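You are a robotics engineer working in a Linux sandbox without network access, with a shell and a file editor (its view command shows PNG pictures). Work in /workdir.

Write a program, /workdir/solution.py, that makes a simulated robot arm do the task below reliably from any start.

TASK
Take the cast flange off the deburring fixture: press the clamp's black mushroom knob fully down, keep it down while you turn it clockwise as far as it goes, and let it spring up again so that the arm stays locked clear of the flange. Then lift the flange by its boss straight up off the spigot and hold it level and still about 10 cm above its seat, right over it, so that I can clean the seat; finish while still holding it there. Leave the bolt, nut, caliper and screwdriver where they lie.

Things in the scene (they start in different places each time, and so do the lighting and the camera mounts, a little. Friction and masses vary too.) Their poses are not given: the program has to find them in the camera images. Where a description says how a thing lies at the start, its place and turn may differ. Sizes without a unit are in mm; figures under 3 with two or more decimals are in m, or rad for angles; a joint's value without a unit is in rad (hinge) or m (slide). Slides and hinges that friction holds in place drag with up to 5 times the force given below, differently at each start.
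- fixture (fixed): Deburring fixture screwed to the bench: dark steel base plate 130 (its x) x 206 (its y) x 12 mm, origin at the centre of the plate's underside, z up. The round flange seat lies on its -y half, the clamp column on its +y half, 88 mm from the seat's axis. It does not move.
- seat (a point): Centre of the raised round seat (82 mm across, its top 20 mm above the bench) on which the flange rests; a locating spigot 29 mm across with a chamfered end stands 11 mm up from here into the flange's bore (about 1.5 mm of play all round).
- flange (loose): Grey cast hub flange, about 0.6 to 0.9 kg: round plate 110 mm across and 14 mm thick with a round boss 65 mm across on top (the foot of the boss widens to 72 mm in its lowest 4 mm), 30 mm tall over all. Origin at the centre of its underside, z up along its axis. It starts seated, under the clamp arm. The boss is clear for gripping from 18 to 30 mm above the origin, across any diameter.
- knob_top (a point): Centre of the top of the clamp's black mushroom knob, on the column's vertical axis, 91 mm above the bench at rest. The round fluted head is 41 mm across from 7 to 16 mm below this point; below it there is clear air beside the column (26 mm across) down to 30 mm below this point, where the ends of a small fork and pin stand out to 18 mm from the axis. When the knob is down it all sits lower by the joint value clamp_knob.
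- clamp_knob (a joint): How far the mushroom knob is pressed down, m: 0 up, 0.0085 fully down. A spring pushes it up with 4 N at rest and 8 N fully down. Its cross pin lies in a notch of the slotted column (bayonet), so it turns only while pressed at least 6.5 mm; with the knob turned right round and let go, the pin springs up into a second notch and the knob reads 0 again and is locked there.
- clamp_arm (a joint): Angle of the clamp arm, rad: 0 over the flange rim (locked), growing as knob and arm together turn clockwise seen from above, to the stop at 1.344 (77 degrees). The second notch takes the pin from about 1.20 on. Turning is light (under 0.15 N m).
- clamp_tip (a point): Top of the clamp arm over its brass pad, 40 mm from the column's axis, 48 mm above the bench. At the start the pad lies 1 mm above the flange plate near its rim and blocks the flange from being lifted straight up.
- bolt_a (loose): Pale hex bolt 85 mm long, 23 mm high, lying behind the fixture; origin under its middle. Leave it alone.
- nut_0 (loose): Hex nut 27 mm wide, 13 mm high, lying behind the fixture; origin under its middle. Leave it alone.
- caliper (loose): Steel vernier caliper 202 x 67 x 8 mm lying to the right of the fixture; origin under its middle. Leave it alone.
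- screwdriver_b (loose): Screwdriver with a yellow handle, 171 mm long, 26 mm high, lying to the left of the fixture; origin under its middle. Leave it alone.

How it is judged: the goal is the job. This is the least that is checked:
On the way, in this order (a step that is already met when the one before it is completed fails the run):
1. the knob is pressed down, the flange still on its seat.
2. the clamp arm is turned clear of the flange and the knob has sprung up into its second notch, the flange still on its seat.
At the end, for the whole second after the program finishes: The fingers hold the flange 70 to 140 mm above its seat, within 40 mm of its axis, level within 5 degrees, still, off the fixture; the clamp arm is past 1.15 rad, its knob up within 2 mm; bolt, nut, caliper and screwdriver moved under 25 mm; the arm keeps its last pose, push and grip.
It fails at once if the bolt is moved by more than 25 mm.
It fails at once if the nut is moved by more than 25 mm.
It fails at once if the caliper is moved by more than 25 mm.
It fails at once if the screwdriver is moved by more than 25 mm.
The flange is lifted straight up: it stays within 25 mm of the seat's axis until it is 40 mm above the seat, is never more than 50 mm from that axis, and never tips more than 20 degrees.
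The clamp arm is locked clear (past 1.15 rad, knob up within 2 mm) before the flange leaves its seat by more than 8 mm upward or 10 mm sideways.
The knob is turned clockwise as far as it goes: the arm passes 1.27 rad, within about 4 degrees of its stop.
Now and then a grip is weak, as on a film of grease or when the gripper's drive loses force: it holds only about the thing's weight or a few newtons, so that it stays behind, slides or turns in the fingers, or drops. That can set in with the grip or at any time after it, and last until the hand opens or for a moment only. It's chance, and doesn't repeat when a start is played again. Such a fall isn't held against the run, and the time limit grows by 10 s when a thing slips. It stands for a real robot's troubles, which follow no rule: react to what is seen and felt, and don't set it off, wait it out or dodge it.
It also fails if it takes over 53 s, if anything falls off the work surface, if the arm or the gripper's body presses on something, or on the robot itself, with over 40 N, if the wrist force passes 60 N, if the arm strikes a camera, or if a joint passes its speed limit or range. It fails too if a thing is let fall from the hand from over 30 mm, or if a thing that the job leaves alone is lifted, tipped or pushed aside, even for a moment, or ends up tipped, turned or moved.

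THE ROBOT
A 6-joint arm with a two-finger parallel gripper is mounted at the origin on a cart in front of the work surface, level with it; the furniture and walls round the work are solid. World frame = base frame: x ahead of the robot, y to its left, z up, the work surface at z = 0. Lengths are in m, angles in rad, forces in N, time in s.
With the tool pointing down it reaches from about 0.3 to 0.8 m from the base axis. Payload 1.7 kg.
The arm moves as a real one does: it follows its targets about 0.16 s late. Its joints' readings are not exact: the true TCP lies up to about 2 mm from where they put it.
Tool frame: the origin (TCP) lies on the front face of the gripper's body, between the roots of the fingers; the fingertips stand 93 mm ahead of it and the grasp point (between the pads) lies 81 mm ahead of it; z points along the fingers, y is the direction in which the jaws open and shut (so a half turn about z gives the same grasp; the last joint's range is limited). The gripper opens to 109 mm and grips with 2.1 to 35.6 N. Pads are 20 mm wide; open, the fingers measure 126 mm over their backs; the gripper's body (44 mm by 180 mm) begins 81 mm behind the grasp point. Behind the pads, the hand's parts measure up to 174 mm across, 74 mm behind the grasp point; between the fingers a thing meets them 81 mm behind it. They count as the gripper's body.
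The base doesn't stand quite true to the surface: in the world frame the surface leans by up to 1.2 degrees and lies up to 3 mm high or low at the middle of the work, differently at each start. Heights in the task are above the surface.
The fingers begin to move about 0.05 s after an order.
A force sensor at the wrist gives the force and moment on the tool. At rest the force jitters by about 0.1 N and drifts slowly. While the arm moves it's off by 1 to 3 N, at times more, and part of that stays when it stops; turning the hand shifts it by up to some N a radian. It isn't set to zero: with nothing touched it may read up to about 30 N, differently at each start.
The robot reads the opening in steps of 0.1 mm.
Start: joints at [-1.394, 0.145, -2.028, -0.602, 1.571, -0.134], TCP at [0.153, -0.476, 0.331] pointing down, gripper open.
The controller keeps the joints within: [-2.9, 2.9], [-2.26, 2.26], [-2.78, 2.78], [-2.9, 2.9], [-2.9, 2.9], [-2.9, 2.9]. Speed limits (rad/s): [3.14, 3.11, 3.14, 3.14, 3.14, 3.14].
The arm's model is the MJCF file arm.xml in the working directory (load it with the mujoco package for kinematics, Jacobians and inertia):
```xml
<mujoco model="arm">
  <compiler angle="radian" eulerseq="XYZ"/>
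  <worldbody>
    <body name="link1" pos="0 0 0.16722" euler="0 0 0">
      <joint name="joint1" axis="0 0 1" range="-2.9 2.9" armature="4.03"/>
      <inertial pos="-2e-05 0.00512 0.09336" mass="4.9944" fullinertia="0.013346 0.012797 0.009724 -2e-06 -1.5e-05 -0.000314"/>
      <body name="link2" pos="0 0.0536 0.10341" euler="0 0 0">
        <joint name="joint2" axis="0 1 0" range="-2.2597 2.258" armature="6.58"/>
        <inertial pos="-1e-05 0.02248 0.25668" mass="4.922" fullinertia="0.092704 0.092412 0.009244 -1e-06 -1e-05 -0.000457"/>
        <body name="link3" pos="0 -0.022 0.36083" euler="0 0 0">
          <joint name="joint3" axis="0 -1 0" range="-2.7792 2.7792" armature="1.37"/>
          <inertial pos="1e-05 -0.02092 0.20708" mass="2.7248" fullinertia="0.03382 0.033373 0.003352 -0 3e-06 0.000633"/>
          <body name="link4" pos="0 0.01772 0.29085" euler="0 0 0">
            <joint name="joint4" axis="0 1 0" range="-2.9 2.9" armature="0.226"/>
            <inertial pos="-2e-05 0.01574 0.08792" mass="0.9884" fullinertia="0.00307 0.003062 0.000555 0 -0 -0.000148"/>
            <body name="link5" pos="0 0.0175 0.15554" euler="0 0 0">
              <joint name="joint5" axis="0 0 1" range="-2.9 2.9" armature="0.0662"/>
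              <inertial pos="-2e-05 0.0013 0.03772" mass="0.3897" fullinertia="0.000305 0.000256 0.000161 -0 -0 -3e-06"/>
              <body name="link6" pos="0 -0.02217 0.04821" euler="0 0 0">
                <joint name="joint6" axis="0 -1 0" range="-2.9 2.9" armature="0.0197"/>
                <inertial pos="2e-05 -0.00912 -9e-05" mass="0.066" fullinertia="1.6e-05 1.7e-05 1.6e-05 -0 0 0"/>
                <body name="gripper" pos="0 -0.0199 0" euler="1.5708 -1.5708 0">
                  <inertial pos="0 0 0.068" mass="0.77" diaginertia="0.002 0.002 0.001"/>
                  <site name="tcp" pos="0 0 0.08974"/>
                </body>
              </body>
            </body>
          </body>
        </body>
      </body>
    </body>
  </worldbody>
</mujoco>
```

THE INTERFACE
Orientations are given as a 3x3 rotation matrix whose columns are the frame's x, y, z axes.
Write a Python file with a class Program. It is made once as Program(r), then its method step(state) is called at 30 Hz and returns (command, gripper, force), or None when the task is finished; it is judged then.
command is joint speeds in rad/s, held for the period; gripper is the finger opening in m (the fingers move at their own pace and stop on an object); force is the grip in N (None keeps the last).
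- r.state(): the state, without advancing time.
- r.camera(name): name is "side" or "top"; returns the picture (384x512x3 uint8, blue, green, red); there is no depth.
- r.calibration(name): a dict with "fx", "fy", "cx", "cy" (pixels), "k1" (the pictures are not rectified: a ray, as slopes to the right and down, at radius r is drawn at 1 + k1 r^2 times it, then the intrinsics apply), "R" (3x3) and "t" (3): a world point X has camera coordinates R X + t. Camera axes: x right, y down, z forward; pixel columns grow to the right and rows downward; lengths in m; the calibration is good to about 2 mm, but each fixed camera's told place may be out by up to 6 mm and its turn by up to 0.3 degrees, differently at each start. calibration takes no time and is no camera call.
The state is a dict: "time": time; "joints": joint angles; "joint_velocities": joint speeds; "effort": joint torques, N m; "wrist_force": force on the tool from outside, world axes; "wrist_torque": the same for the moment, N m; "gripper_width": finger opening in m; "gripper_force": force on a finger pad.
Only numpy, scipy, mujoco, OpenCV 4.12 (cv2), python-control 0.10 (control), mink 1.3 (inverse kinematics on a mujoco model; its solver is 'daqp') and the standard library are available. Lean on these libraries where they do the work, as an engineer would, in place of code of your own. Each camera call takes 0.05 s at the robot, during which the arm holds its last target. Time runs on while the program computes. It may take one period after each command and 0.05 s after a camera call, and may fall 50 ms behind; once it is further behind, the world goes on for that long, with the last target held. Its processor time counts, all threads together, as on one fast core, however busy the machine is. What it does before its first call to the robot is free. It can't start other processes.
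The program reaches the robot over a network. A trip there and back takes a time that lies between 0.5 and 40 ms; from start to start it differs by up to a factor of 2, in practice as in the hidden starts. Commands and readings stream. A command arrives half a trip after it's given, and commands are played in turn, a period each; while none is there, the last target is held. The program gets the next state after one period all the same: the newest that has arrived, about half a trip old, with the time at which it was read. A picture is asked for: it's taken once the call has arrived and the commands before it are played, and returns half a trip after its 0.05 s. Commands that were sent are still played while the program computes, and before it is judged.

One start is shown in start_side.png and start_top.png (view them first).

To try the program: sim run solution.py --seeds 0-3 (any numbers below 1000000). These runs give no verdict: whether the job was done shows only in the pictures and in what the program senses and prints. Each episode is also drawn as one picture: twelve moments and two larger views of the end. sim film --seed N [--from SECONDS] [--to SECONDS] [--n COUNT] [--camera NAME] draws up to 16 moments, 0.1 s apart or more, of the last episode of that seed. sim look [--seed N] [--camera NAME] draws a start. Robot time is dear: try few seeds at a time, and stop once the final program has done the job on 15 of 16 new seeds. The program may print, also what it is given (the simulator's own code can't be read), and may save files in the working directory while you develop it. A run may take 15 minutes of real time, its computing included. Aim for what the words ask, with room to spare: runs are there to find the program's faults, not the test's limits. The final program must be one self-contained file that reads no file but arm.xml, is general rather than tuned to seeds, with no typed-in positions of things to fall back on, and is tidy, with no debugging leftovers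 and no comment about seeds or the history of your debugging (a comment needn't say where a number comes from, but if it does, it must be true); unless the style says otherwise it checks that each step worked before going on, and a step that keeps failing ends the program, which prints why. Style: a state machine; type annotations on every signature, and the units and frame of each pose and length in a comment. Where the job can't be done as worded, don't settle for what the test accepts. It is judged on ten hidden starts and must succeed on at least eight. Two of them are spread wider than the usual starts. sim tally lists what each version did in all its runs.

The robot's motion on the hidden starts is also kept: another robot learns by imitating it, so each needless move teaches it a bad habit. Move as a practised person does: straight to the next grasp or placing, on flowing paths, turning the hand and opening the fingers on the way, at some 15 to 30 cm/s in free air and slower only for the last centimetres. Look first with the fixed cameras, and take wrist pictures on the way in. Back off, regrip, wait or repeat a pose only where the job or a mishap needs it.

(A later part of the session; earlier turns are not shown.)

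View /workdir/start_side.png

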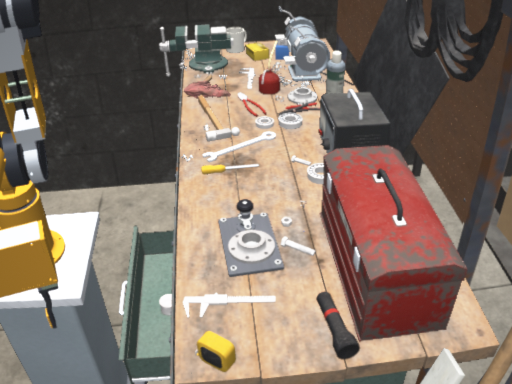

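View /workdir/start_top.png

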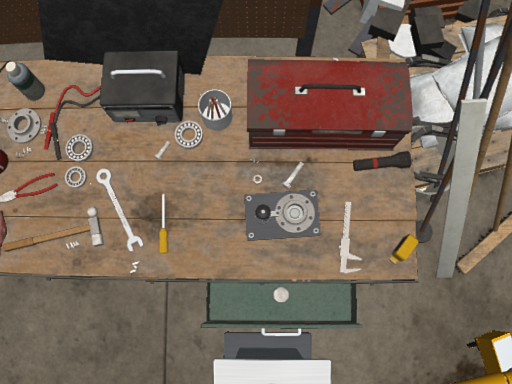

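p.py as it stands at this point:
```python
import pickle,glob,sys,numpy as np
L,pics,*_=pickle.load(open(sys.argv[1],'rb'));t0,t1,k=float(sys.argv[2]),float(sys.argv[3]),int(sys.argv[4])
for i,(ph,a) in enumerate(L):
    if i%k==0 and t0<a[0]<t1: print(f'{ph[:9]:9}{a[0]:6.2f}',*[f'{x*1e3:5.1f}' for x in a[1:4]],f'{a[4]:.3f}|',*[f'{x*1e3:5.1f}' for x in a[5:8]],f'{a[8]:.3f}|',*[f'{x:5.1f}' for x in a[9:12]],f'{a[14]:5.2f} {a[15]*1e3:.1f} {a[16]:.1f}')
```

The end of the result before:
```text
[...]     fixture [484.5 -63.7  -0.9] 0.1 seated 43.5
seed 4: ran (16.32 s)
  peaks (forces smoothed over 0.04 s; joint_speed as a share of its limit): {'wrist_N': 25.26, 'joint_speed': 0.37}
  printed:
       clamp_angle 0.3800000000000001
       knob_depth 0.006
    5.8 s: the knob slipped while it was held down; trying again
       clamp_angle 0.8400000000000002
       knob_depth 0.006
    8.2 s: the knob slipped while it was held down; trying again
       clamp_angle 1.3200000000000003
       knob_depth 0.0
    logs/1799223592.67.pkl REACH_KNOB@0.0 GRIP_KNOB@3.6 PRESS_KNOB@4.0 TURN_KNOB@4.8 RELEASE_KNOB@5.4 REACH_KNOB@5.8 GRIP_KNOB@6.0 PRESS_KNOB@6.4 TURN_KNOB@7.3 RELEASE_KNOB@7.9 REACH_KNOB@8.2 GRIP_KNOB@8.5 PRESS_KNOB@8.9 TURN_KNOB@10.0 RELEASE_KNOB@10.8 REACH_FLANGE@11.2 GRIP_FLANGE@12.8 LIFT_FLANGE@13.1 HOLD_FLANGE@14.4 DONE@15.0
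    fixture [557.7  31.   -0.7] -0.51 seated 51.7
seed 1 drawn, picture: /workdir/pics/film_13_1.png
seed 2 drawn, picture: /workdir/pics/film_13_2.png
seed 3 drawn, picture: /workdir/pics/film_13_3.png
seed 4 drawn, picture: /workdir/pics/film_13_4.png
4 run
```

```bash
cd /workdir; python p.py logs/1799223592.67.pkl 3.4 8.3 1; echo; python p.py logs/1799223585.70.pkl 3 11 2
```

View /workdir/pics/film_13_3.png

```text
REACH_KNO  3.43 597.2 108.5  80.9 -2.304| 598.4 109.2  96.8 -2.303| -13.7  -1.5  -4.6  0.02 75.0 0.0
REACH_KNO  3.47 597.2 108.5  80.5 -2.304| 598.7 109.2  94.2 -2.303| -14.0  -1.3  -4.8  0.02 75.0 0.0
REACH_KNO  3.50 597.2 108.5  80.3 -2.304| 598.7 109.2  91.6 -2.303| -14.4  -1.0  -4.6  0.03 75.0 0.0
REACH_KNO  3.53 597.2 108.5  80.3 -2.304| 598.6 109.2  89.2 -2.303| -14.4  -0.9  -4.5  0.02 75.0 0.0
GRIP_KNOB  3.57 597.2 108.5  80.3 -2.304| 598.4 109.2  87.1 -2.303| -14.1  -1.2  -4.5  0.02 75.0 0.0
GRIP_KNOB  3.60 597.2 108.5  80.3 -2.304| 598.2 109.2  85.4 -2.303|   0.1   0.2  -0.1 -0.00 75.0 0.0
GRIP_KNOB  3.63 597.2 108.5  80.3 -2.304| 598.0 109.2  84.2 -2.303|  -0.1   0.0  -0.3  0.01 75.0 0.0
GRIP_KNOB  3.67 597.2 108.5  80.3 -2.304| 598.0 109.2  83.3 -2.303|  -0.3  -0.1  -0.2 -0.01 73.8 0.0
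GRIP_KNOB  3.70 597.2 108.5  80.3 -2.304| 598.0 109.2  82.8 -2.303|  -0.1  -0.1   0.2 -0.00 70.7 0.0
GRIP_KNOB  3.73 597.2 108.5  80.3 -2.304| 598.0 109.2  82.5 -2.303|   0.0  -0.1   0.3  0.00 66.5 0.0
GRIP_KNOB  3.77 597.2 108.5  80.3 -2.304| 598.1 109.2  82.4 -2.303|   0.0   0.1   0.1 -0.00 61.7 0.0
GRIP_KNOB  3.80 597.2 108.5  80.3 -2.304| 598.1 109.2  82.4 -2.303|  -0.1  -0.0   0.1 -0.00 56.8 0.0
GRIP_KNOB  3.83 597.2 108.5  80.3 -2.304| 598.1 109.2  82.4 -2.303|  -0.0   0.1   0.2 -0.00 51.6 0.0
GRIP_KNOB  3.87 597.2 108.5  80.3 -2.304| 598.2 109.2  82.3 -2.303|  -0.0  -0.0   0.1  0.00 46.5 0.0
GRIP_KNOB  3.90 597.2 108.5  80.3 -2.304| 598.2 109.2  82.3 -2.303|   0.3  -0.2  -0.2 -0.00 41.2 0.5
GRIP_KNOB  3.93 597.3 108.5  80.3 -2.304| 598.4 109.6  82.4 -2.303|   7.4   4.9  -4.4  0.01 39.3 8.0
PRESS_KNO  3.97 597.4 108.6  79.6 -2.304| 598.5 109.6  82.4 -2.303|   5.9   4.2  -2.1 -0.02 38.9 35.0
PRESS_KNO  4.00 597.4 108.6  78.8 -2.304| 598.5 109.6  82.3 -2.303|   5.1   4.4  -0.6 -0.01 38.9 35.0
PRESS_KNO  4.03 597.4 108.6  78.1 -2.304| 598.5 109.6  82.3 -2.303|   4.9   4.4  -0.6 -0.01 38.9 35.0
PRESS_KNO  4.07 597.5 108.7  77.4 -2.304| 598.5 109.6  82.3 -2.303|   4.8   4.4  -0.5 -0.00 38.9 35.0
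PRESS_KNO  4.10 597.5 108.7  76.6 -2.304| 598.6 109.6  82.3 -2.303|   3.5   4.3   1.4 -0.00 38.9 35.0
PRESS_KNO  4.13 597.5 108.7  75.9 -2.304| 598.7 109.6  82.2 -2.303|   0.7   3.7   3.7 -0.02 38.9 35.0
PRESS_KNO  4.17 597.5 108.7  75.2 -2.304| 598.7 109.6  81.8 -2.303|   0.4   3.5   3.8 -0.02 38.9 35.0
PRESS_KNO  4.20 597.5 108.7  74.4 -2.304| 598.7 109.6  81.3 -2.303|   0.7   3.7   3.8 -0.03 38.9 35.0
PRESS_KNO  4.23 597.5 108.7  73.7 -2.304| 598.7 109.6  80.6 -2.304|   0.8   3.7   4.2  0.02 38.9 35.0
PRESS_KNO  4.27 597.5 108.7  73.5 -2.304| 598.6 109.6  79.8 -2.304|   0.5   3.8   4.2  0.01 38.9 35.0
PRESS_KNO  4.30 597.5 108.8  73.3 -2.304| 598.6 109.6  78.9 -2.304|   0.7   3.7   4.5  0.01 38.9 35.0
PRESS_KNO  4.33 597.5 108.8  73.1 -2.304| 598.6 109.6  78.1 -2.304|   0.7   4.0   5.2  0.01 38.9 35.0
PRESS_KNO  4.37 597.5 108.8  72.9 -2.304| 598.6 109.6  77.2 -2.304|   0.6   4.0   5.5  0.00 38.9 35.0
PRESS_KNO  4.40 597.5 108.8  72.7 -2.304| 598.6 109.6  76.5 -2.304|   0.3   3.9   6.1  0.01 38.9 35.0
PRESS_KNO  4.43 597.5 108.8  72.5 -2.304| 598.6 109.6  75.9 -2.304|   0.3   3.8   6.4  0.01 38.9 35.0
PRESS_KNO  4.47 597.5 108.8  72.3 -2.304| 598.6 109.6  75.5 -2.304|  -0.1   4.0   6.5 -0.00 38.9 35.0
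PRESS_KNO  4.50 597.5 108.8  72.1 -2.304| 598.6 109.6  75.1 -2.304|  -0.4   3.8   6.6  0.00 38.9 35.0
PRESS_KNO  4.53 597.5 108.8  71.9 -2.304| 598.6 109.6  74.9 -2.304|  -0.7   3.8   6.8 -0.01 38.9 35.0
PRESS_KNO  4.57 597.5 108.9  71.7 -2.304| 598.7 109.6  74.7 -2.304|  -1.2   3.9   6.9  0.01 38.9 35.0
PRESS_KNO  4.60 597.5 108.9  71.5 -2.304| 598.7 109.6  74.5 -2.304|  -1.5   3.8   7.0 -0.01 38.9 35.0
PRESS_KNO  4.63 597.5 108.9  71.3 -2.304| 598.7 109.6  74.3 -2.304|  -1.6   3.7   7.3 -0.01 38.9 35.0
PRESS_KNO  4.67 597.5 108.9  71.1 -2.304| 598.7 109.6  74.1 -2.304|  -1.9   3.7   7.2 -0.00 38.9 35.0
PRESS_KNO  4.70 597.5 108.9  70.9 -2.304| 598.7 109.6  73.9 -2.304|  -2.1   3.5   7.5 -0.01 38.9 35.0
PRESS_KNO  4.73 597.5 108.9  70.7 -2.304| 598.7 109.6  73.7 -2.304|  -2.7   3.6   8.7  0.01 38.9 35.0
PRESS_KNO  4.77 597.4 108.9  70.5 -2.304| 598.8 109.6  73.7 -2.304|  -5.5   3.2  12.3 -0.01 38.9 35.0
TURN_KNOB  4.80 597.4 109.0  70.5 -2.309| 598.9 109.6  73.7 -2.304|  -7.7   3.3  14.1 -0.02 38.9 35.0
TURN_KNOB  4.83 597.3 109.0  70.5 -2.318| 598.9 109.6  73.6 -2.304|  -9.0   3.3  15.6  0.01 38.9 35.0
TURN_KNOB  4.87 597.2 109.0  70.5 -2.331| 599.0 109.6  73.6 -2.304| -10.5   3.2  16.9  0.01 38.9 35.0
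TURN_KNOB  4.90 597.1 109.1  70.5 -2.349| 599.0 109.6  73.6 -2.304| -11.8   3.2  18.0  0.03 38.9 35.0
TURN_KNOB  4.93 596.9 109.1  70.5 -2.371| 599.0 109.6  73.6 -2.306| -13.1   3.3  19.2  0.16 38.9 35.0
TURN_KNOB  4.97 596.8 109.1  70.5 -2.398| 599.0 109.6  73.6 -2.310| -13.1   3.4  19.6  0.16 38.9 35.0
TURN_KNOB  5.00 596.7 109.2  70.5 -2.429| 599.0 109.6  73.6 -2.317| -12.3   3.6  19.1  0.17 38.9 35.0
TURN_KNOB  5.03 596.5 109.2  70.5 -2.464| 599.0 109.6  73.6 -2.327| -11.6   3.9  18.6  0.17 38.9 35.0
TURN_KNOB  5.07 596.4 109.3  70.5 -2.504| 599.0 109.6  73.6 -2.340| -10.8   4.5  17.9  0.19 38.9 35.0
TURN_KNOB  5.10 596.3 109.3  70.5 -2.544| 599.0 109.6  73.6 -2.358|  -9.5   4.9  17.4  0.19 38.9 35.0
TURN_KNOB  5.13 596.3 109.4  70.5 -2.584| 599.0 109.6  73.6 -2.380|  -8.5   5.4  17.0  0.20 38.9 35.0
TURN_KNOB  5.17 596.2 109.4  70.5 -2.624| 599.0 109.7  73.6 -2.405|  -7.1   5.8  15.9  0.22 38.9 35.0
TURN_KNOB  5.20 596.2 109.5  70.5 -2.664| 599.0 109.7  73.6 -2.435|  -6.1   6.2  14.9  0.23 38.9 35.0
TURN_KNOB  5.23 596.1 109.5  70.5 -2.704| 599.0 109.7  73.7 -2.467|  -4.4   6.8  13.6  0.22 38.9 35.0
TURN_KNOB  5.27 596.1 109.6  70.5 -2.744| 599.0 109.7  73.7 -2.502|  -2.8   7.2  13.3  0.24 38.9 35.0
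TURN_KNOB  5.30 596.1 109.6  70.4 -2.784| 599.0 109.8  73.7 -2.539|  -1.6   7.4  11.8  0.24 38.9 35.0
TURN_KNOB  5.33 596.1 109.7  70.4 -2.824| 599.0 109.9  73.7 -2.576|   0.1   6.5  10.4  0.24 38.9 35.0
TURN_KNOB  5.37 596.1 109.7  70.3 -2.864| 599.0 110.0  73.7 -2.614|   0.8   7.3   9.0  0.27 38.9 35.0
RELEASE_K  5.40 599.0 110.0  71.0 -2.653| 599.0 110.0  73.7 -2.653|   2.8   7.2   7.4  0.26 38.9 35.0
RELEASE_K  5.43 599.0 110.0  72.3 -2.653| 599.1 110.0  73.8 -2.693|   3.4   7.5   7.0  0.27 38.9 35.0
RELEASE_K  5.47 599.0 110.0  74.0 -2.653| 599.1 110.1  73.9 -2.731|   4.1   7.0   7.1  0.24 38.9 35.0
RELEASE_K  5.50 599.0 110.0  75.7 -2.653| 599.2 110.4  74.0 -2.758|   5.6   1.2   6.2  0.08 40.1 2.3
RELEASE_K  5.53 599.0 110.0  77.2 -2.653| 598.4 111.0  73.0 -2.761|  -0.7  -0.7  -1.7  0.07 43.2 0.0
RELEASE_K  5.57 599.0 110.0  78.5 -2.653| 597.8 112.6  72.4 -2.749|   0.1   1.5   0.5  0.06 47.5 0.0
RELEASE_K  5.60 599.0 110.0  79.4 -2.653| 597.2 112.8  71.8 -2.727|   0.2   0.5   0.2  0.07 52.2 0.0
RELEASE_K  5.63 599.0 110.0  79.9 -2.653| 596.6 112.7  71.2 -2.707|   0.2   0.5  -0.3  0.07 57.2 0.0
RELEASE_K  5.67 599.0 110.0  80.2 -2.653| 596.2 112.5  70.8 -2.692|   0.0   0.0  -0.2  0.05 62.3 0.0
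RELEASE_K  5.70 599.0 110.0  80.3 -2.653| 595.9 112.1  70.8 -2.680|   0.2  -0.1   0.0  0.05 67.5 0.0
RELEASE_K  5.73 599.0 110.0  80.3 -2.653| 595.8 111.8  71.4 -2.672|   0.2  -0.2  -0.1  0.07 72.6 0.0
REACH_KNO  5.77 598.6 109.8  80.8 -2.670| 596.0 111.5  72.4 -2.666|  -0.1  -0.2  -0.2  0.06 77.9 0.0
REACH_KNO  5.88 598.3 109.7  80.6 -2.684| 597.7 110.9  77.0 -2.657|  -0.2  -0.3  -0.0  0.06 86.9 0.0
REACH_KNO  5.91 598.3 109.7  80.3 -2.684| 598.2 110.8  78.1 -2.655|  -0.3  -0.0   0.1  0.06 87.5 0.0
REACH_KNO  5.94 598.3 109.7  80.3 -2.684| 598.5 110.7  78.9 -2.656|  -0.1  -0.1  -0.0  0.06 86.6 0.0
GRIP_KNOB  5.97 598.3 109.7  80.3 -2.684| 598.7 110.5  79.4 -2.657|   0.2  -0.3  -0.2  0.07 83.5 0.0
GRIP_KNOB  6.01 598.3 109.7  80.3 -2.684| 598.8 110.4  79.9 -2.663|  -0.0  -0.1  -0.2 -0.00 79.6 0.0
GRIP_KNOB  6.04 598.3 109.7  80.3 -2.684| 598.9 110.3  80.3 -2.669|   0.1   0.2  -0.1 -0.00 77.3 0.0
GRIP_KNOB  6.08 598.3 109.7  80.3 -2.684| 599.0 110.1  80.6 -2.673|  -0.0   0.1   0.1 -0.01 75.0 0.0
GRIP_KNOB  6.11 598.3 109.7  80.3 -2.684| 599.1 110.0  80.8 -2.676|  -0.1   0.0   0.0  0.01 71.2 0.0
GRIP_KNOB  6.14 598.3 109.7  80.3 -2.684| 599.1 110.0  80.9 -2.678|  -0.0  -0.0  -0.2 -0.01 66.8 0.0
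GRIP_KNOB  6.17 598.3 109.7  80.3 -2.684| 599.1 109.9  80.9 -2.680|   0.0   0.1  -0.0  0.00 61.8 0.0
GRIP_KNOB  6.21 598.3 109.7  80.3 -2.684| 599.2 109.9  81.0 -2.681|   0.1   0.1   0.1  0.01 56.8 0.0
GRIP_KNOB  6.24 598.3 109.7  80.3 -2.684| 599.2 109.8  81.0 -2.682|  -0.0  -0.0   0.2 -0.01 51.6 0.0
GRIP_KNOB  6.28 598.3 109.7  80.3 -2.684| 599.2 109.8  81.1 -2.683|  -0.1  -0.1   0.3 -0.00 46.5 0.0
GRIP_KNOB  6.31 598.3 109.7  80.3 -2.684| 599.2 109.8  81.1 -2.683|  -0.1  -0.1   0.2  0.00 41.2 0.0
GRIP_KNOB  6.34 598.4 109.7  80.3 -2.684| 599.3 110.0  81.2 -2.684|   8.1   1.3  -3.9 -0.01 39.3 8.0
PRESS_KNO  6.38 598.5 109.7  79.6 -2.684| 599.3 110.0  81.2 -2.684|   7.9   1.1  -4.4 -0.03 38.9 35.0
PRESS_KNO  6.41 598.6 109.7  78.8 -2.684| 599.3 110.0  81.2 -2.684|   8.1   1.2  -4.1 -0.02 38.9 35.0
PRESS_KNO  6.44 598.6 109.7  78.6 -2.684| 599.3 110.0  81.2 -2.684|   8.0   1.2  -4.0 -0.02 38.9 35.0
PRESS_KNO  6.47 598.7 109.7  78.4 -2.684| 599.3 110.0  81.2 -2.684|   7.9   1.1  -4.1 -0.01 38.9 35.0
PRESS_KNO  6.51 598.8 109.7  78.2 -2.684| 599.3 110.0  81.2 -2.684|   8.0   1.2  -4.0 -0.01 38.9 35.0
PRESS_KNO  6.54 598.8 109.8  78.0 -2.684| 599.3 110.0  81.2 -2.684|   8.0   1.1  -4.0 -0.00 38.9 35.0
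PRESS_KNO  6.58 598.9 109.8  77.8 -2.684| 599.3 110.0  81.2 -2.684|   8.0   1.2  -4.0  0.00 38.9 35.0
PRESS_KNO  6.61 599.0 109.8  77.6 -2.684| 599.3 110.0  81.2 -2.684|   7.9   1.2  -3.9  0.01 38.9 35.0
PRESS_KNO  6.64 599.0 109.8  77.4 -2.684| 599.3 110.0  81.2 -2.684|   7.8   1.2  -4.0 -0.01 38.9 35.0
PRESS_KNO  6.67 599.1 109.8  77.2 -2.684| 599.3 110.0  81.2 -2.684|   6.1   1.0  -4.3 -0.00 38.9 35.0
PRESS_KNO  6.71 599.1 109.8  77.0 -2.684| 599.3 110.0  81.2 -2.684|   5.9   1.0  -4.3 -0.01 38.9 35.0
PRESS_KNO  6.74 599.2 109.8  76.8 -2.684| 599.3 110.0  81.2 -2.684|   6.0   1.0  -4.3  0.00 38.9 35.0
PRESS_KNO  6.78 599.2 109.8  76.6 -2.684| 599.4 110.0  81.2 -2.684|   6.0   1.1  -3.6  0.00 38.9 35.0
PRESS_KNO  6.81 599.2 109.8  76.4 -2.684| 599.4 110.0  81.2 -2.684|   3.9   0.9  -1.3 -0.01 38.9 35.0
PRESS_KNO  6.84 599.2 109.8  76.2 -2.684| 599.5 110.0  81.1 -2.684|   1.9   0.7   1.7 -0.01 38.9 35.0
PRESS_KNO  6.88 599.2 109.8  76.0 -2.684| 599.6 110.0  81.1 -2.684|  -0.3   0.3   5.5 -0.02 38.9 35.0
PRESS_KNO  6.91 599.2 109.8  75.8 -2.684| 599.7 110.0  80.9 -2.684|  -1.7   0.2   6.8 -0.02 38.9 35.0
PRESS_KNO  6.94 599.2 109.8  75.6 -2.684| 599.7 110.0  80.6 -2.684|  -2.2   0.2   7.2 -0.01 38.9 35.0
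PRESS_KNO  6.97 599.2 109.8  75.4 -2.684| 599.7 110.0  80.2 -2.684|  -1.9  -0.1   7.0 -0.02 38.9 35.0
PRESS_KNO  7.01 599.2 109.8  75.2 -2.684| 599.7 110.0  79.8 -2.684|  -1.8   0.1   7.2 -0.02 38.9 35.0
PRESS_KNO  7.04 599.2 109.8  75.0 -2.684| 599.7 110.0  79.6 -2.684|  -2.1   0.1   7.4 -0.02 38.9 35.0
PRESS_KNO  7.08 599.2 109.8  74.8 -2.684| 599.7 110.0  79.3 -2.684|  -2.3   0.0   7.6 -0.01 38.9 35.0
PRESS_KNO  7.11 599.2 109.8  74.6 -2.684| 599.7 110.0  79.1 -2.684|  -2.5   0.0   7.5 -0.01 38.9 35.0
PRESS_KNO  7.14 599.2 109.8  74.4 -2.684| 599.7 110.0  78.9 -2.684|  -2.5   0.1   7.7 -0.02 38.9 35.0
PRESS_KNO  7.17 599.2 109.8  74.2 -2.684| 599.7 110.0  78.7 -2.684|  -2.8   0.1   7.8 -0.02 38.9 35.0
PRESS_KNO  7.21 599.2 109.8  74.0 -2.684| 599.8 110.0  78.6 -2.684|  -5.2  -0.3  11.3 -0.02 38.9 35.0
PRESS_KNO  7.24 599.1 109.8  73.8 -2.684| 599.8 110.0  78.6 -2.684|  -7.7  -0.4  14.0 -0.03 38.9 35.0
TURN_KNOB  7.28 599.0 109.8  73.8 -2.689| 599.9 110.0  78.6 -2.684|  -9.3  -0.6  15.7 -0.03 38.9 35.0
TURN_KNOB  7.31 598.9 109.8  73.8 -2.698| 599.9 110.0  78.6 -2.684| -10.5  -0.7  17.1 -0.05 38.9 35.0
TURN_KNOB  7.34 598.8 109.8  73.8 -2.711| 600.0 110.0  78.5 -2.684| -12.1  -0.7  18.6 -0.05 38.9 35.0
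TURN_KNOB  7.38 598.7 109.8  73.8 -2.729| 600.0 110.0  78.5 -2.685| -13.7  -1.0  19.8 -0.01 38.9 35.0
TURN_KNOB  7.41 598.5 109.8  73.9 -2.751| 600.0 110.0  78.5 -2.686| -14.8  -1.2  20.7  0.10 38.9 35.0
TURN_KNOB  7.44 598.3 109.8  73.9 -2.778| 600.1 110.0  78.5 -2.690| -15.6  -1.2  20.7  0.11 38.9 35.0
TURN_KNOB  7.47 598.2 109.7  73.9 -2.809| 600.1 110.0  78.5 -2.697| -15.5  -1.1  20.5  0.14 38.9 35.0
TURN_KNOB  7.51 598.0 109.7  73.9 -2.844| 600.1 110.0  78.5 -2.707| -15.5  -1.1  19.9  0.14 38.9 35.0
TURN_KNOB  7.54 597.8 109.7  74.0 -2.884| 600.1 110.0  78.5 -2.720| -15.1  -0.9  19.3  0.14 38.9 35.0
TURN_KNOB  7.58 597.7 109.7  74.0 -2.924| 600.1 110.0  78.5 -2.738| -15.2  -0.8  18.7  0.16 38.9 35.0
TURN_KNOB  7.61 597.5 109.7  74.0 -2.964| 600.1 110.0  78.6 -2.759| -14.5  -0.4  18.0  0.17 38.9 35.0
TURN_KNOB  7.64 597.4 109.7  74.0 -3.004| 600.2 110.0  78.6 -2.785| -14.1   0.4  17.0  0.17 38.9 35.0
TURN_KNOB  7.67 597.3 109.7  74.0 -3.044| 600.2 110.0  78.6 -2.815| -12.9   0.4  15.8  0.18 38.9 35.0
TURN_KNOB  7.71 597.1 109.7  73.9 -3.084| 600.2 110.1  78.6 -2.847| -11.4   0.3  15.0  0.17 38.9 35.0
TURN_KNOB  7.74 597.0 109.7  73.9 -3.124| 600.2 110.1  78.6 -2.882|  -9.9   0.6  13.6  0.18 38.9 35.0
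TURN_KNOB  7.78 597.0 109.7  73.9 -3.164| 600.2 110.1  78.6 -2.918|  -8.0   0.5  12.1  0.20 38.9 35.0
TURN_KNOB  7.81 596.9 109.7  73.8 -3.204| 600.2 110.1  78.7 -2.956|  -5.9   1.3  10.3  0.19 38.9 35.0
TURN_KNOB  7.84 596.9 109.7  73.8 -3.244| 600.2 110.1  78.7 -2.994|  -4.5   1.7   9.1  0.21 38.9 35.0
RELEASE_K  7.88 600.2 110.1  74.5 -3.033| 600.2 110.1  78.7 -3.033|  -2.0   2.2   7.9  0.21 38.9 35.0
RELEASE_K  7.91 600.2 110.1  75.8 -3.033| 600.3 110.1  78.8 -3.072|  -2.1   2.9   7.9  0.22 38.9 35.0
RELEASE_K  7.94 600.2 110.1  77.4 -3.033| 600.3 110.1  78.8 -3.111|  -1.8   3.0   7.5  0.18 38.9 35.0
RELEASE_K  7.97 600.2 110.1  78.6 -3.033| 600.4 110.2  78.9 -3.138|   1.7  -1.2   1.5  0.03 40.1 0.2
RELEASE_K  8.01 600.2 110.1  79.4 -3.033| 600.0 110.8  78.3 -3.142|  -0.3  -0.1  -0.1  0.05 43.2 0.0
RELEASE_K  8.04 600.2 110.1  80.0 -3.033| 599.8 112.0  78.1 -3.130|  -0.5   1.2  -0.3  0.04 47.5 0.0
RELEASE_K  8.07 600.2 110.1  80.3 -3.033| 600.0 112.1  78.2 -3.109|  -0.2  -0.6   0.4  0.06 52.2 0.0
RELEASE_K  8.11 600.2 110.1  80.3 -3.033| 600.0 112.0  78.1 -3.089|  -0.3   0.0  -0.0  0.06 57.2 0.0
RELEASE_K  8.14 600.2 110.1  80.3 -3.033| 599.9 111.8  77.9 -3.074|  -0.1  -0.1   0.5  0.05 62.3 0.0
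RELEASE_K  8.18 600.2 110.1  80.3 -3.033| 599.8 111.4  77.7 -3.062|  -0.2  -0.2   0.0  0.05 67.5 0.0
RELEASE_K  8.21 600.2 110.1  80.3 -3.033| 599.7 111.0  77.7 -3.054|   0.2  -0.0   0.0  0.06 72.6 0.0
REACH_KNO  8.24 600.0 109.7  80.8 -3.058| 599.7 110.8  77.9 -3.048|   0.0   0.1   0.2  0.04 77.9 0.0

REACH_KNO  3.06 584.7  11.9  89.1 -2.285| 583.9  12.2 114.4 -2.283|  -0.7  -4.9 -18.2  0.04 75.0 0.0
REACH_KNO  3.12 584.7  11.9  85.2 -2.285| 585.4  12.4 106.9 -2.283|  -0.3  -4.7 -18.3  0.06 75.0 0.0
REACH_KNO  3.19 584.7  11.9  82.7 -2.285| 585.8  12.5 100.2 -2.283|  -0.6  -4.8 -18.3  0.05 75.0 0.0
REACH_KNO  3.26 584.7  11.9  81.5 -2.285| 585.8  12.5  94.3 -2.284|  -0.6  -5.0 -18.7  0.05 75.0 0.0
GRIP_KNOB  3.33 584.7  11.9  81.3 -2.285| 585.6  12.5  89.4 -2.284|  -0.3  -5.0 -18.3  0.05 75.0 0.0
GRIP_KNOB  3.39 584.7  11.9  81.3 -2.285| 585.4  12.6  86.0 -2.284|  -0.0   0.1   0.1  0.00 75.0 0.0
GRIP_KNOB  3.46 584.7  11.9  81.3 -2.285| 585.4  12.6  84.2 -2.284|  -0.0   0.1  -0.1 -0.00 69.7 0.0
GRIP_KNOB  3.52 584.7  11.9  81.3 -2.285| 585.5  12.6  83.5 -2.284|   0.1  -0.0   0.1  0.00 60.5 0.0
GRIP_KNOB  3.59 584.7  11.9  81.3 -2.285| 585.6  12.6  83.3 -2.284|   0.1  -0.1   0.2 -0.01 50.3 0.0
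GRIP_KNOB  3.66 584.1  11.4  81.3 -2.285| 584.5  11.1  82.5 -2.284| -13.1 -10.5   3.2 -0.03 43.0 8.1
PRESS_KNO  3.73 583.5  10.8  80.6 -2.285| 583.5  10.0  81.7 -2.285| -20.5 -17.2   3.9 -0.04 38.9 35.0
PRESS_KNO  3.79 583.3  10.5  79.1 -2.285| 583.3   9.8  81.5 -2.286| -10.5 -11.8   3.9  0.04 38.9 35.0
PRESS_KNO  3.86 583.0  10.3  77.7 -2.285| 583.2   9.7  81.5 -2.286| -10.2 -10.7   4.3  0.06 38.9 35.0
PRESS_KNO  3.92 582.8  10.1  76.2 -2.285| 583.2   9.7  81.2 -2.286|  -9.6  -9.3   4.6  0.08 38.9 35.0
PRESS_KNO  3.99 582.7   9.9  74.7 -2.285| 583.1   9.6  80.4 -2.287|  -8.8  -8.5   4.7  0.11 38.9 35.0
PRESS_KNO  4.06 582.5   9.8  73.3 -2.285| 583.1   9.6  79.2 -2.287|  -8.1  -8.0   5.1  0.13 38.9 35.0
PRESS_KNO  4.12 582.3   9.6  72.3 -2.285| 583.1   9.6  77.9 -2.287|  -8.4  -7.5   6.1  0.12 38.9 35.0
PRESS_KNO  4.19 582.2   9.5  71.9 -2.285| 583.1   9.6  76.7 -2.287|  -8.3  -6.6   6.8  0.10 38.9 35.0
PRESS_KNO  4.26 582.0   9.4  71.5 -2.285| 583.1   9.6  75.5 -2.287|  -7.4  -6.2   7.1  0.07 38.9 35.0
PRESS_KNO  4.33 581.9   9.3  71.1 -2.285| 583.0   9.5  74.7 -2.287|  -7.2  -5.8   7.4  0.06 38.9 35.0
TURN_KNOB  4.39 581.7   9.2  70.9 -2.290| 583.2   9.5  74.6 -2.286| -12.3  -5.0  14.4  0.06 38.9 35.0
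TURN_KNOB  4.46 581.4   9.1  70.9 -2.312| 583.2   9.5  74.6 -2.286| -13.0  -4.5  15.8  0.05 38.9 35.0
TURN_KNOB  4.53 581.1   9.0  70.9 -2.352| 583.2   9.4  74.6 -2.286| -13.3  -3.9  16.9  0.04 38.9 35.0
TURN_KNOB  4.59 580.9   8.9  70.9 -2.410| 583.2   9.4  74.6 -2.297| -12.6  -4.0  16.5  0.13 38.9 35.0
TURN_KNOB  4.66 580.6   8.8  70.9 -2.485| 583.1   9.4  74.6 -2.323| -11.8  -3.8  16.6  0.12 38.9 35.0
TURN_KNOB  4.72 580.4   8.8  70.9 -2.565| 583.0   9.3  74.6 -2.364| -11.0  -3.8  17.1  0.15 38.9 35.0
TURN_KNOB  4.79 580.2   8.7  70.9 -2.645| 582.9   9.2  74.6 -2.421| -11.1  -3.4  18.0  0.15 38.9 35.0
TURN_KNOB  4.86 579.9   8.6  70.9 -2.725| 582.7   9.1  74.6 -2.489| -11.7  -3.8  19.6  0.15 38.9 35.0
TURN_KNOB  4.92 579.7   8.5  71.0 -2.805| 582.6   9.0  74.5 -2.564| -13.6  -4.0  22.2  0.15 38.9 35.0
TURN_KNOB  4.99 579.4   8.4  71.1 -2.885| 582.5   8.9  74.5 -2.641| -14.7  -4.0  24.2  0.15 38.9 35.0
TURN_KNOB  5.06 579.0   8.4  71.2 -2.965| 582.3   8.8  74.4 -2.720| -15.7  -3.8  27.7  0.17 38.9 35.0
TURN_KNOB  5.12 578.7   8.3  71.4 -3.045| 582.1   8.7  74.4 -2.799| -16.6  -4.0  30.9  0.17 38.9 35.0
TURN_KNOB  5.19 578.3   8.2  71.6 -3.125| 582.0   8.7  74.3 -2.879| -17.6  -3.2  33.9  0.16 38.9 35.0
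TURN_KNOB  5.26 577.9   8.1  71.8 -3.205| 581.8   8.7  74.3 -2.959| -14.6  -2.7  31.4  0.19 38.9 35.0
TURN_KNOB  5.33 577.7   8.1  71.9 -3.285| 581.4   8.7  74.4 -3.039| -11.3  -3.0  27.5  0.18 38.9 35.0
TURN_KNOB  5.39 577.5   8.0  72.0 -3.360| 581.2   8.7  74.4 -3.119|  -7.8  -2.6  22.6  0.17 38.9 35.0
TURN_KNOB  5.46 577.4   8.0  72.1 -3.425| 580.9   8.8  74.4 -3.199|  -6.6  -3.3  22.3  0.17 38.9 35.0
TURN_KNOB  5.53 577.3   7.9  72.2 -3.481| 580.7   8.8  74.4 -3.275|  -5.9  -3.0  21.2  0.17 38.9 35.0
TURN_KNOB  5.59 577.3   7.9  72.2 -3.528| 580.6   8.8  74.4 -3.347|  -3.7  -2.3  18.5  0.15 38.9 35.0
TURN_KNOB  5.66 577.3   7.9  72.2 -3.565| 580.4   8.9  74.4 -3.411|  -3.9  -2.8  19.2  0.16 38.9 35.0
TURN_KNOB  5.72 577.2   7.9  72.3 -3.593| 580.3   9.0  74.4 -3.466|  -3.4  -2.9  19.7  0.15 38.9 35.0
TURN_KNOB  5.79 577.2   7.9  72.3 -3.611| 580.3   9.0  74.3 -3.513|  -2.7  -2.2  17.9  0.15 38.9 35.0
TURN_KNOB  5.86 577.2   7.8  72.3 -3.621| 580.2   9.0  74.3 -3.550|  -3.9  -3.0  19.6  0.14 38.9 35.0
TURN_KNOB  5.92 577.2   7.8  72.3 -3.631| 580.2   9.1  74.3 -3.578|  -4.8  -2.7  20.8  0.14 38.9 35.0
TURN_KNOB  5.99 577.1   7.8  72.4 -3.641| 580.1   9.1  74.3 -3.598|  -3.5  -2.4  18.3  0.15 38.9 35.0
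TURN_KNOB  6.06 577.1   7.8  72.4 -3.651| 580.1   9.1  74.4 -3.612|  -2.7  -2.5  17.8  0.15 38.9 35.0
TURN_KNOB  6.12 577.1   7.8  72.4 -3.661| 580.0   9.1  74.3 -3.625|  -2.3  -2.3  17.5  0.14 38.9 35.0
TURN_KNOB  6.19 577.1   7.8  72.4 -3.671| 580.0   9.1  74.4 -3.635|  -2.3  -2.2  17.3  0.37 38.9 35.0
RELEASE_K  6.26 580.0   9.1  74.4 -3.639| 580.0   9.1  74.3 -3.643|   1.4  -2.5  12.3  0.84 38.9 35.0
RELEASE_K  6.33 580.0   9.1  77.7 -3.639| 579.8   9.1  74.1 -3.652|   0.7  -1.0   2.3  0.01 40.7 0.8
RELEASE_K  6.39 580.0   9.1  80.1 -3.639| 579.3   9.2  73.6 -3.650|  -0.2   0.0  -0.4  0.02 48.6 0.0
RELEASE_K  6.46 580.0   9.1  81.2 -3.639| 577.6   9.5  72.5 -3.645|  -0.5   0.1  -0.6  0.03 58.4 0.0
RELEASE_K  6.53 580.0   9.1  81.3 -3.639| 577.7   9.5  74.4 -3.643|   0.1  -0.4  -0.6  0.02 68.8 0.0
REACH_FLA  6.59 579.7   8.5  81.3 -3.639| 579.0   9.4  78.0 -3.641|  -0.1   0.0   0.3  0.00 79.2 0.0
REACH_FLA  6.73 578.1   5.6  81.3 -3.639| 580.5   9.3  81.8 -3.640|   0.1   0.2   0.3 -0.01 87.6 0.0
REACH_FLA  6.80 575.3   0.3  81.3 -3.639| 580.4   9.4  81.9 -3.639|   0.2   0.4   0.0 -0.01 87.9 0.0
REACH_FLA  6.87 571.3  -7.4  81.3 -3.638| 580.5   8.4  82.3 -3.637|   0.1   0.7   0.5 -0.01 88.0 0.0
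REACH_FLA  6.93 566.0 -17.4  81.3 -3.636| 579.4   5.3  82.5 -3.636|   0.6   0.8   1.2 -0.01 88.0 0.0
REACH_FLA  7.00 560.4 -28.0  81.1 -3.634| 575.7  -0.3  81.8 -3.636|   0.6   0.6   0.3  0.01 88.0 0.0
REACH_FLA  7.07 554.8 -38.6  80.6 -3.632| 571.4  -8.2  81.7 -3.635|  -0.1   0.9   0.4 -0.00 88.0 0.0
REACH_FLA  7.13 549.4 -48.9  79.6 -3.631| 566.3 -18.0  81.7 -3.635|   0.9   0.5   0.6 -0.01 88.0 0.0
REACH_FLA  7.20 544.8 -57.5  77.2 -3.630| 560.9 -28.5  81.6 -3.634|   0.1   0.1   0.4 -0.01 88.0 0.0
REACH_FLA  7.27 541.7 -63.5  72.0 -3.629| 555.6 -39.0  81.2 -3.633|  -0.1  -0.5   1.4 -0.01 88.0 0.0
REACH_FLA  7.33 540.6 -65.5  65.3 -3.629| 550.7 -48.9  80.2 -3.633|  -0.5   0.2   0.3  0.00 88.0 0.0
REACH_FLA  7.40 540.4 -65.9  59.7 -3.629| 547.2 -57.2  79.1 -3.633|  -0.6  -0.2   0.6  0.00 88.0 0.0
REACH_FLA  7.47 540.3 -66.0  55.5 -3.629| 545.3 -62.7  76.1 -3.633|  -0.1  -0.4   1.2 -0.01 88.0 0.0
REACH_FLA  7.53 540.3 -66.0  52.8 -3.629| 543.6 -65.2  69.9 -3.632|   0.1  -0.3   0.9  0.00 88.0 0.0
REACH_FLA  7.60 540.3 -66.0  51.3 -3.629| 542.0 -65.8  62.8 -3.631|   0.1  -0.1   0.6  0.01 88.0 0.0
REACH_FLA  7.67 540.3 -66.0  50.3 -3.629| 541.0 -65.7  57.0 -3.630|   0.2   0.2   0.1 -0.01 88.0 0.0
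REACH_FLA  7.73 540.3 -66.0  49.3 -3.629| 540.6 -65.6  53.5 -3.629|  -0.3   0.2  -0.1  0.00 88.0 0.0
REACH_FLA  7.80 540.3 -66.0  48.3 -3.629| 540.8 -65.7  51.9 -3.629|  -0.3   0.3   0.4 -0.01 88.0 0.0
REACH_FLA  7.87 540.3 -66.0  47.3 -3.629| 541.0 -65.7  51.1 -3.629|  -0.4   0.2   0.5  0.01 88.0 0.0
REACH_FLA  7.93 540.3 -66.0  46.3 -3.629| 541.2 -65.8  50.5 -3.629|  -0.2  -0.0   0.6  0.01 88.0 0.0
REACH_FLA  8.00 540.3 -66.0  45.3 -3.629| 541.2 -65.8  49.6 -3.629|  -0.0   0.1   0.7  0.01 88.0 0.0
REACH_FLA  8.07 540.3 -66.0  44.3 -3.629| 541.2 -65.8  48.5 -3.629|  -0.2   0.5   0.8 -0.01 88.0 0.0
REACH_FLA  8.13 540.3 -66.0  43.3 -3.629| 541.1 -66.0  47.4 -3.629|  -0.2   0.2   0.7 -0.00 88.0 0.0
REACH_FLA  8.20 540.3 -66.0  42.3 -3.629| 540.9 -66.1  46.2 -3.629|  -0.1   0.1   0.6 -0.00 88.0 0.0
REACH_FLA  8.27 540.3 -66.0  41.3 -3.629| 540.8 -66.1  45.1 -3.629|  -0.3   0.3   0.4  0.01 88.0 0.0
REACH_FLA  8.33 540.3 -66.0  40.3 -3.629| 540.7 -66.1  44.0 -3.629|  -0.1   0.2   0.5  0.01 88.0 0.0
REACH_FLA  8.40 540.3 -66.0  39.3 -3.629| 540.7 -66.1  42.9 -3.629|   0.1   0.2   0.5  0.00 88.0 0.0
REACH_FLA  8.47 540.3 -66.0  38.3 -3.629| 540.6 -66.1  41.8 -3.629|   0.3  -0.0   0.5 -0.01 88.0 0.0
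REACH_FLA  8.53 540.3 -66.0  45.5 -3.629| 540.7 -66.1  41.0 -3.629|  -4.6   1.2  12.0  0.05 88.0 6.1
GRIP_FLAN  8.60 540.3 -66.0  45.5 -3.629| 541.4 -66.1  41.1 -3.629|  -4.5   1.4  16.6  0.02 88.1 8.4
GRIP_FLAN  8.67 540.3 -66.0  45.5 -3.629| 541.4 -66.1  41.3 -3.629|   1.6  -0.0  -8.5 -0.01 88.1 2.0
GRIP_FLAN  8.73 540.3 -66.0  45.5 -3.629| 541.2 -66.1  42.2 -3.629|   1.7  -0.6  -5.1 -0.00 82.7 0.0
GRIP_FLAN  8.80 540.3 -66.0  45.5 -3.629| 540.9 -66.1  43.2 -3.629|   0.6  -0.3  -0.6 -0.02 73.5 0.0
GRIP_FLAN  8.87 540.3 -66.0  45.5 -3.629| 540.9 -66.0  44.2 -3.629|   1.0   0.2  -4.2 -0.01 64.8 6.9
LIFT_FLAN  8.93 540.3 -66.0  46.9 -3.629| 540.5 -65.9  44.3 -3.629|   1.1   0.1  -5.8 -0.01 63.8 35.9
LIFT_FLAN  9.00 540.3 -66.0  49.9 -3.629| 540.2 -65.9  44.4 -3.629|   0.5   0.0  -7.5 -0.01 63.8 35.8
LIFT_FLAN  9.07 540.3 -66.0  53.2 -3.629| 540.1 -65.8  44.8 -3.629|   0.6  -0.1  -7.9  0.00 63.8 35.7
LIFT_FLAN  9.13 540.3 -66.0  56.5 -3.629| 540.1 -65.8  46.5 -3.629|   0.4  -0.4  -8.4  0.00 63.8 35.7
LIFT_FLAN  9.20 540.3 -66.0  59.9 -3.629| 540.4 -65.9  49.6 -3.629|   0.7   0.2  -8.4 -0.01 63.8 35.7
LIFT_FLAN  9.27 540.3 -66.0  63.2 -3.629| 540.9 -66.0  53.5 -3.629|   0.6  -0.1  -7.8 -0.00 63.8 35.7
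LIFT_FLAN  9.33 540.3 -66.0  67.0 -3.629| 541.2 -66.1  57.4 -3.629|   0.8  -0.1  -7.4 -0.01 63.8 35.7
LIFT_FLAN  9.40 540.3 -66.0  72.5 -3.629| 541.3 -66.1  61.0 -3.629|   0.5   0.1  -7.2 -0.01 63.8 35.7
LIFT_FLAN  9.47 540.3 -66.0  79.9 -3.629| 541.1 -66.1  64.4 -3.629|   0.8   0.1  -7.7 -0.01 63.8 35.7
LIFT_FLAN  9.53 540.3 -66.0  89.0 -3.629| 540.7 -66.0  68.2 -3.629|   0.6  -0.3  -8.1  0.01 63.8 35.7
LIFT_FLAN  9.60 540.3 -66.0  99.5 -3.629| 540.1 -65.8  73.2 -3.629|   0.8  -0.6  -8.4 -0.01 63.8 35.7
LIFT_FLAN  9.67 540.3 -66.0 110.1 -3.629| 539.3 -65.6  79.9 -3.629|   0.9   0.2  -7.9 -0.02 63.8 35.7
LIFT_FLAN  9.73 540.3 -66.0 119.4 -3.629| 538.1 -65.3  88.0 -3.629|   0.4  -0.5  -8.4 -0.02 63.8 35.7
LIFT_FLAN  9.80 540.3 -66.0 127.4 -3.629| 537.6 -65.2  97.6 -3.629|   0.3  -0.5  -8.1 -0.01 63.8 35.7
LIFT_FLAN  9.87 540.3 -66.0 134.0 -3.629| 538.0 -65.3 108.0 -3.629|   0.3   0.1  -7.5 -0.00 63.8 35.7
LIFT_FLAN  9.93 540.3 -66.0 139.2 -3.629| 538.5 -65.4 117.8 -3.629|   0.5  -0.6  -7.2 -0.01 63.8 35.8
LIFT_FLAN 10.00 540.3 -66.0 143.0 -3.629| 538.6 -65.5 126.1 -3.629|   0.0   0.2  -6.4 -0.01 63.8 35.8
LIFT_FLAN 10.07 540.3 -66.0 145.2 -3.629| 538.6 -65.5 132.8 -3.629|   0.4  -0.3  -6.4 -0.01 63.8 35.8
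HOLD_FLAN 10.13 540.3 -66.0 145.5 -3.629| 538.8 -65.5 138.1 -3.629|   0.4  -0.4  -7.1 -0.01 63.8 35.8
HOLD_FLAN 10.20 540.3 -66.0 145.5 -3.629| 539.3 -65.7 142.1 -3.629|   0.2  -0.4  -6.9 -0.00 63.8 35.8
HOLD_FLAN 10.27 540.3 -66.0 145.5 -3.629| 539.9 -65.9 144.5 -3.629|   0.6  -0.3  -7.0 -0.02 63.8 35.8
HOLD_FLAN 10.33 540.3 -66.0 145.5 -3.629| 540.1 -65.9 145.2 -3.629|   0.6  -0.0  -7.3 -0.01 63.8 35.7
HOLD_FLAN 10.40 540.3 -66.0 145.5 -3.629| 540.0 -65.9 145.1 -3.629|   0.3   0.0  -7.6 -0.01 63.8 35.7
HOLD_FLAN 10.47 540.3 -66.0 145.5 -3.629| 540.1 -65.9 145.2 -3.629|   0.3  -0.0  -7.6 -0.01 63.8 35.7
HOLD_FLAN 10.53 540.3 -66.0 145.5 -3.629| 540.3 -66.0 145.3 -3.629|   0.4  -0.0  -7.6 -0.01 63.8 35.7
HOLD_FLAN 10.60 540.3 -66.0 145.5 -3.629| 540.4 -66.0 145.5 -3.629|   0.4  -0.0  -7.5  0.00 63.8 35.7
HOLD_FLAN 10.67 540.3 -66.0 145.5 -3.629| 540.5 -66.0 145.6 -3.629|   0.6   0.2  -7.6 -0.02 63.8 35.7
DONE      10.73 540.3 -66.0 145.5 -3.629| 540.6 -66.1 145.6 -3.629|   0.5   0.1  -7.5 -0.01 63.8 35.7
```

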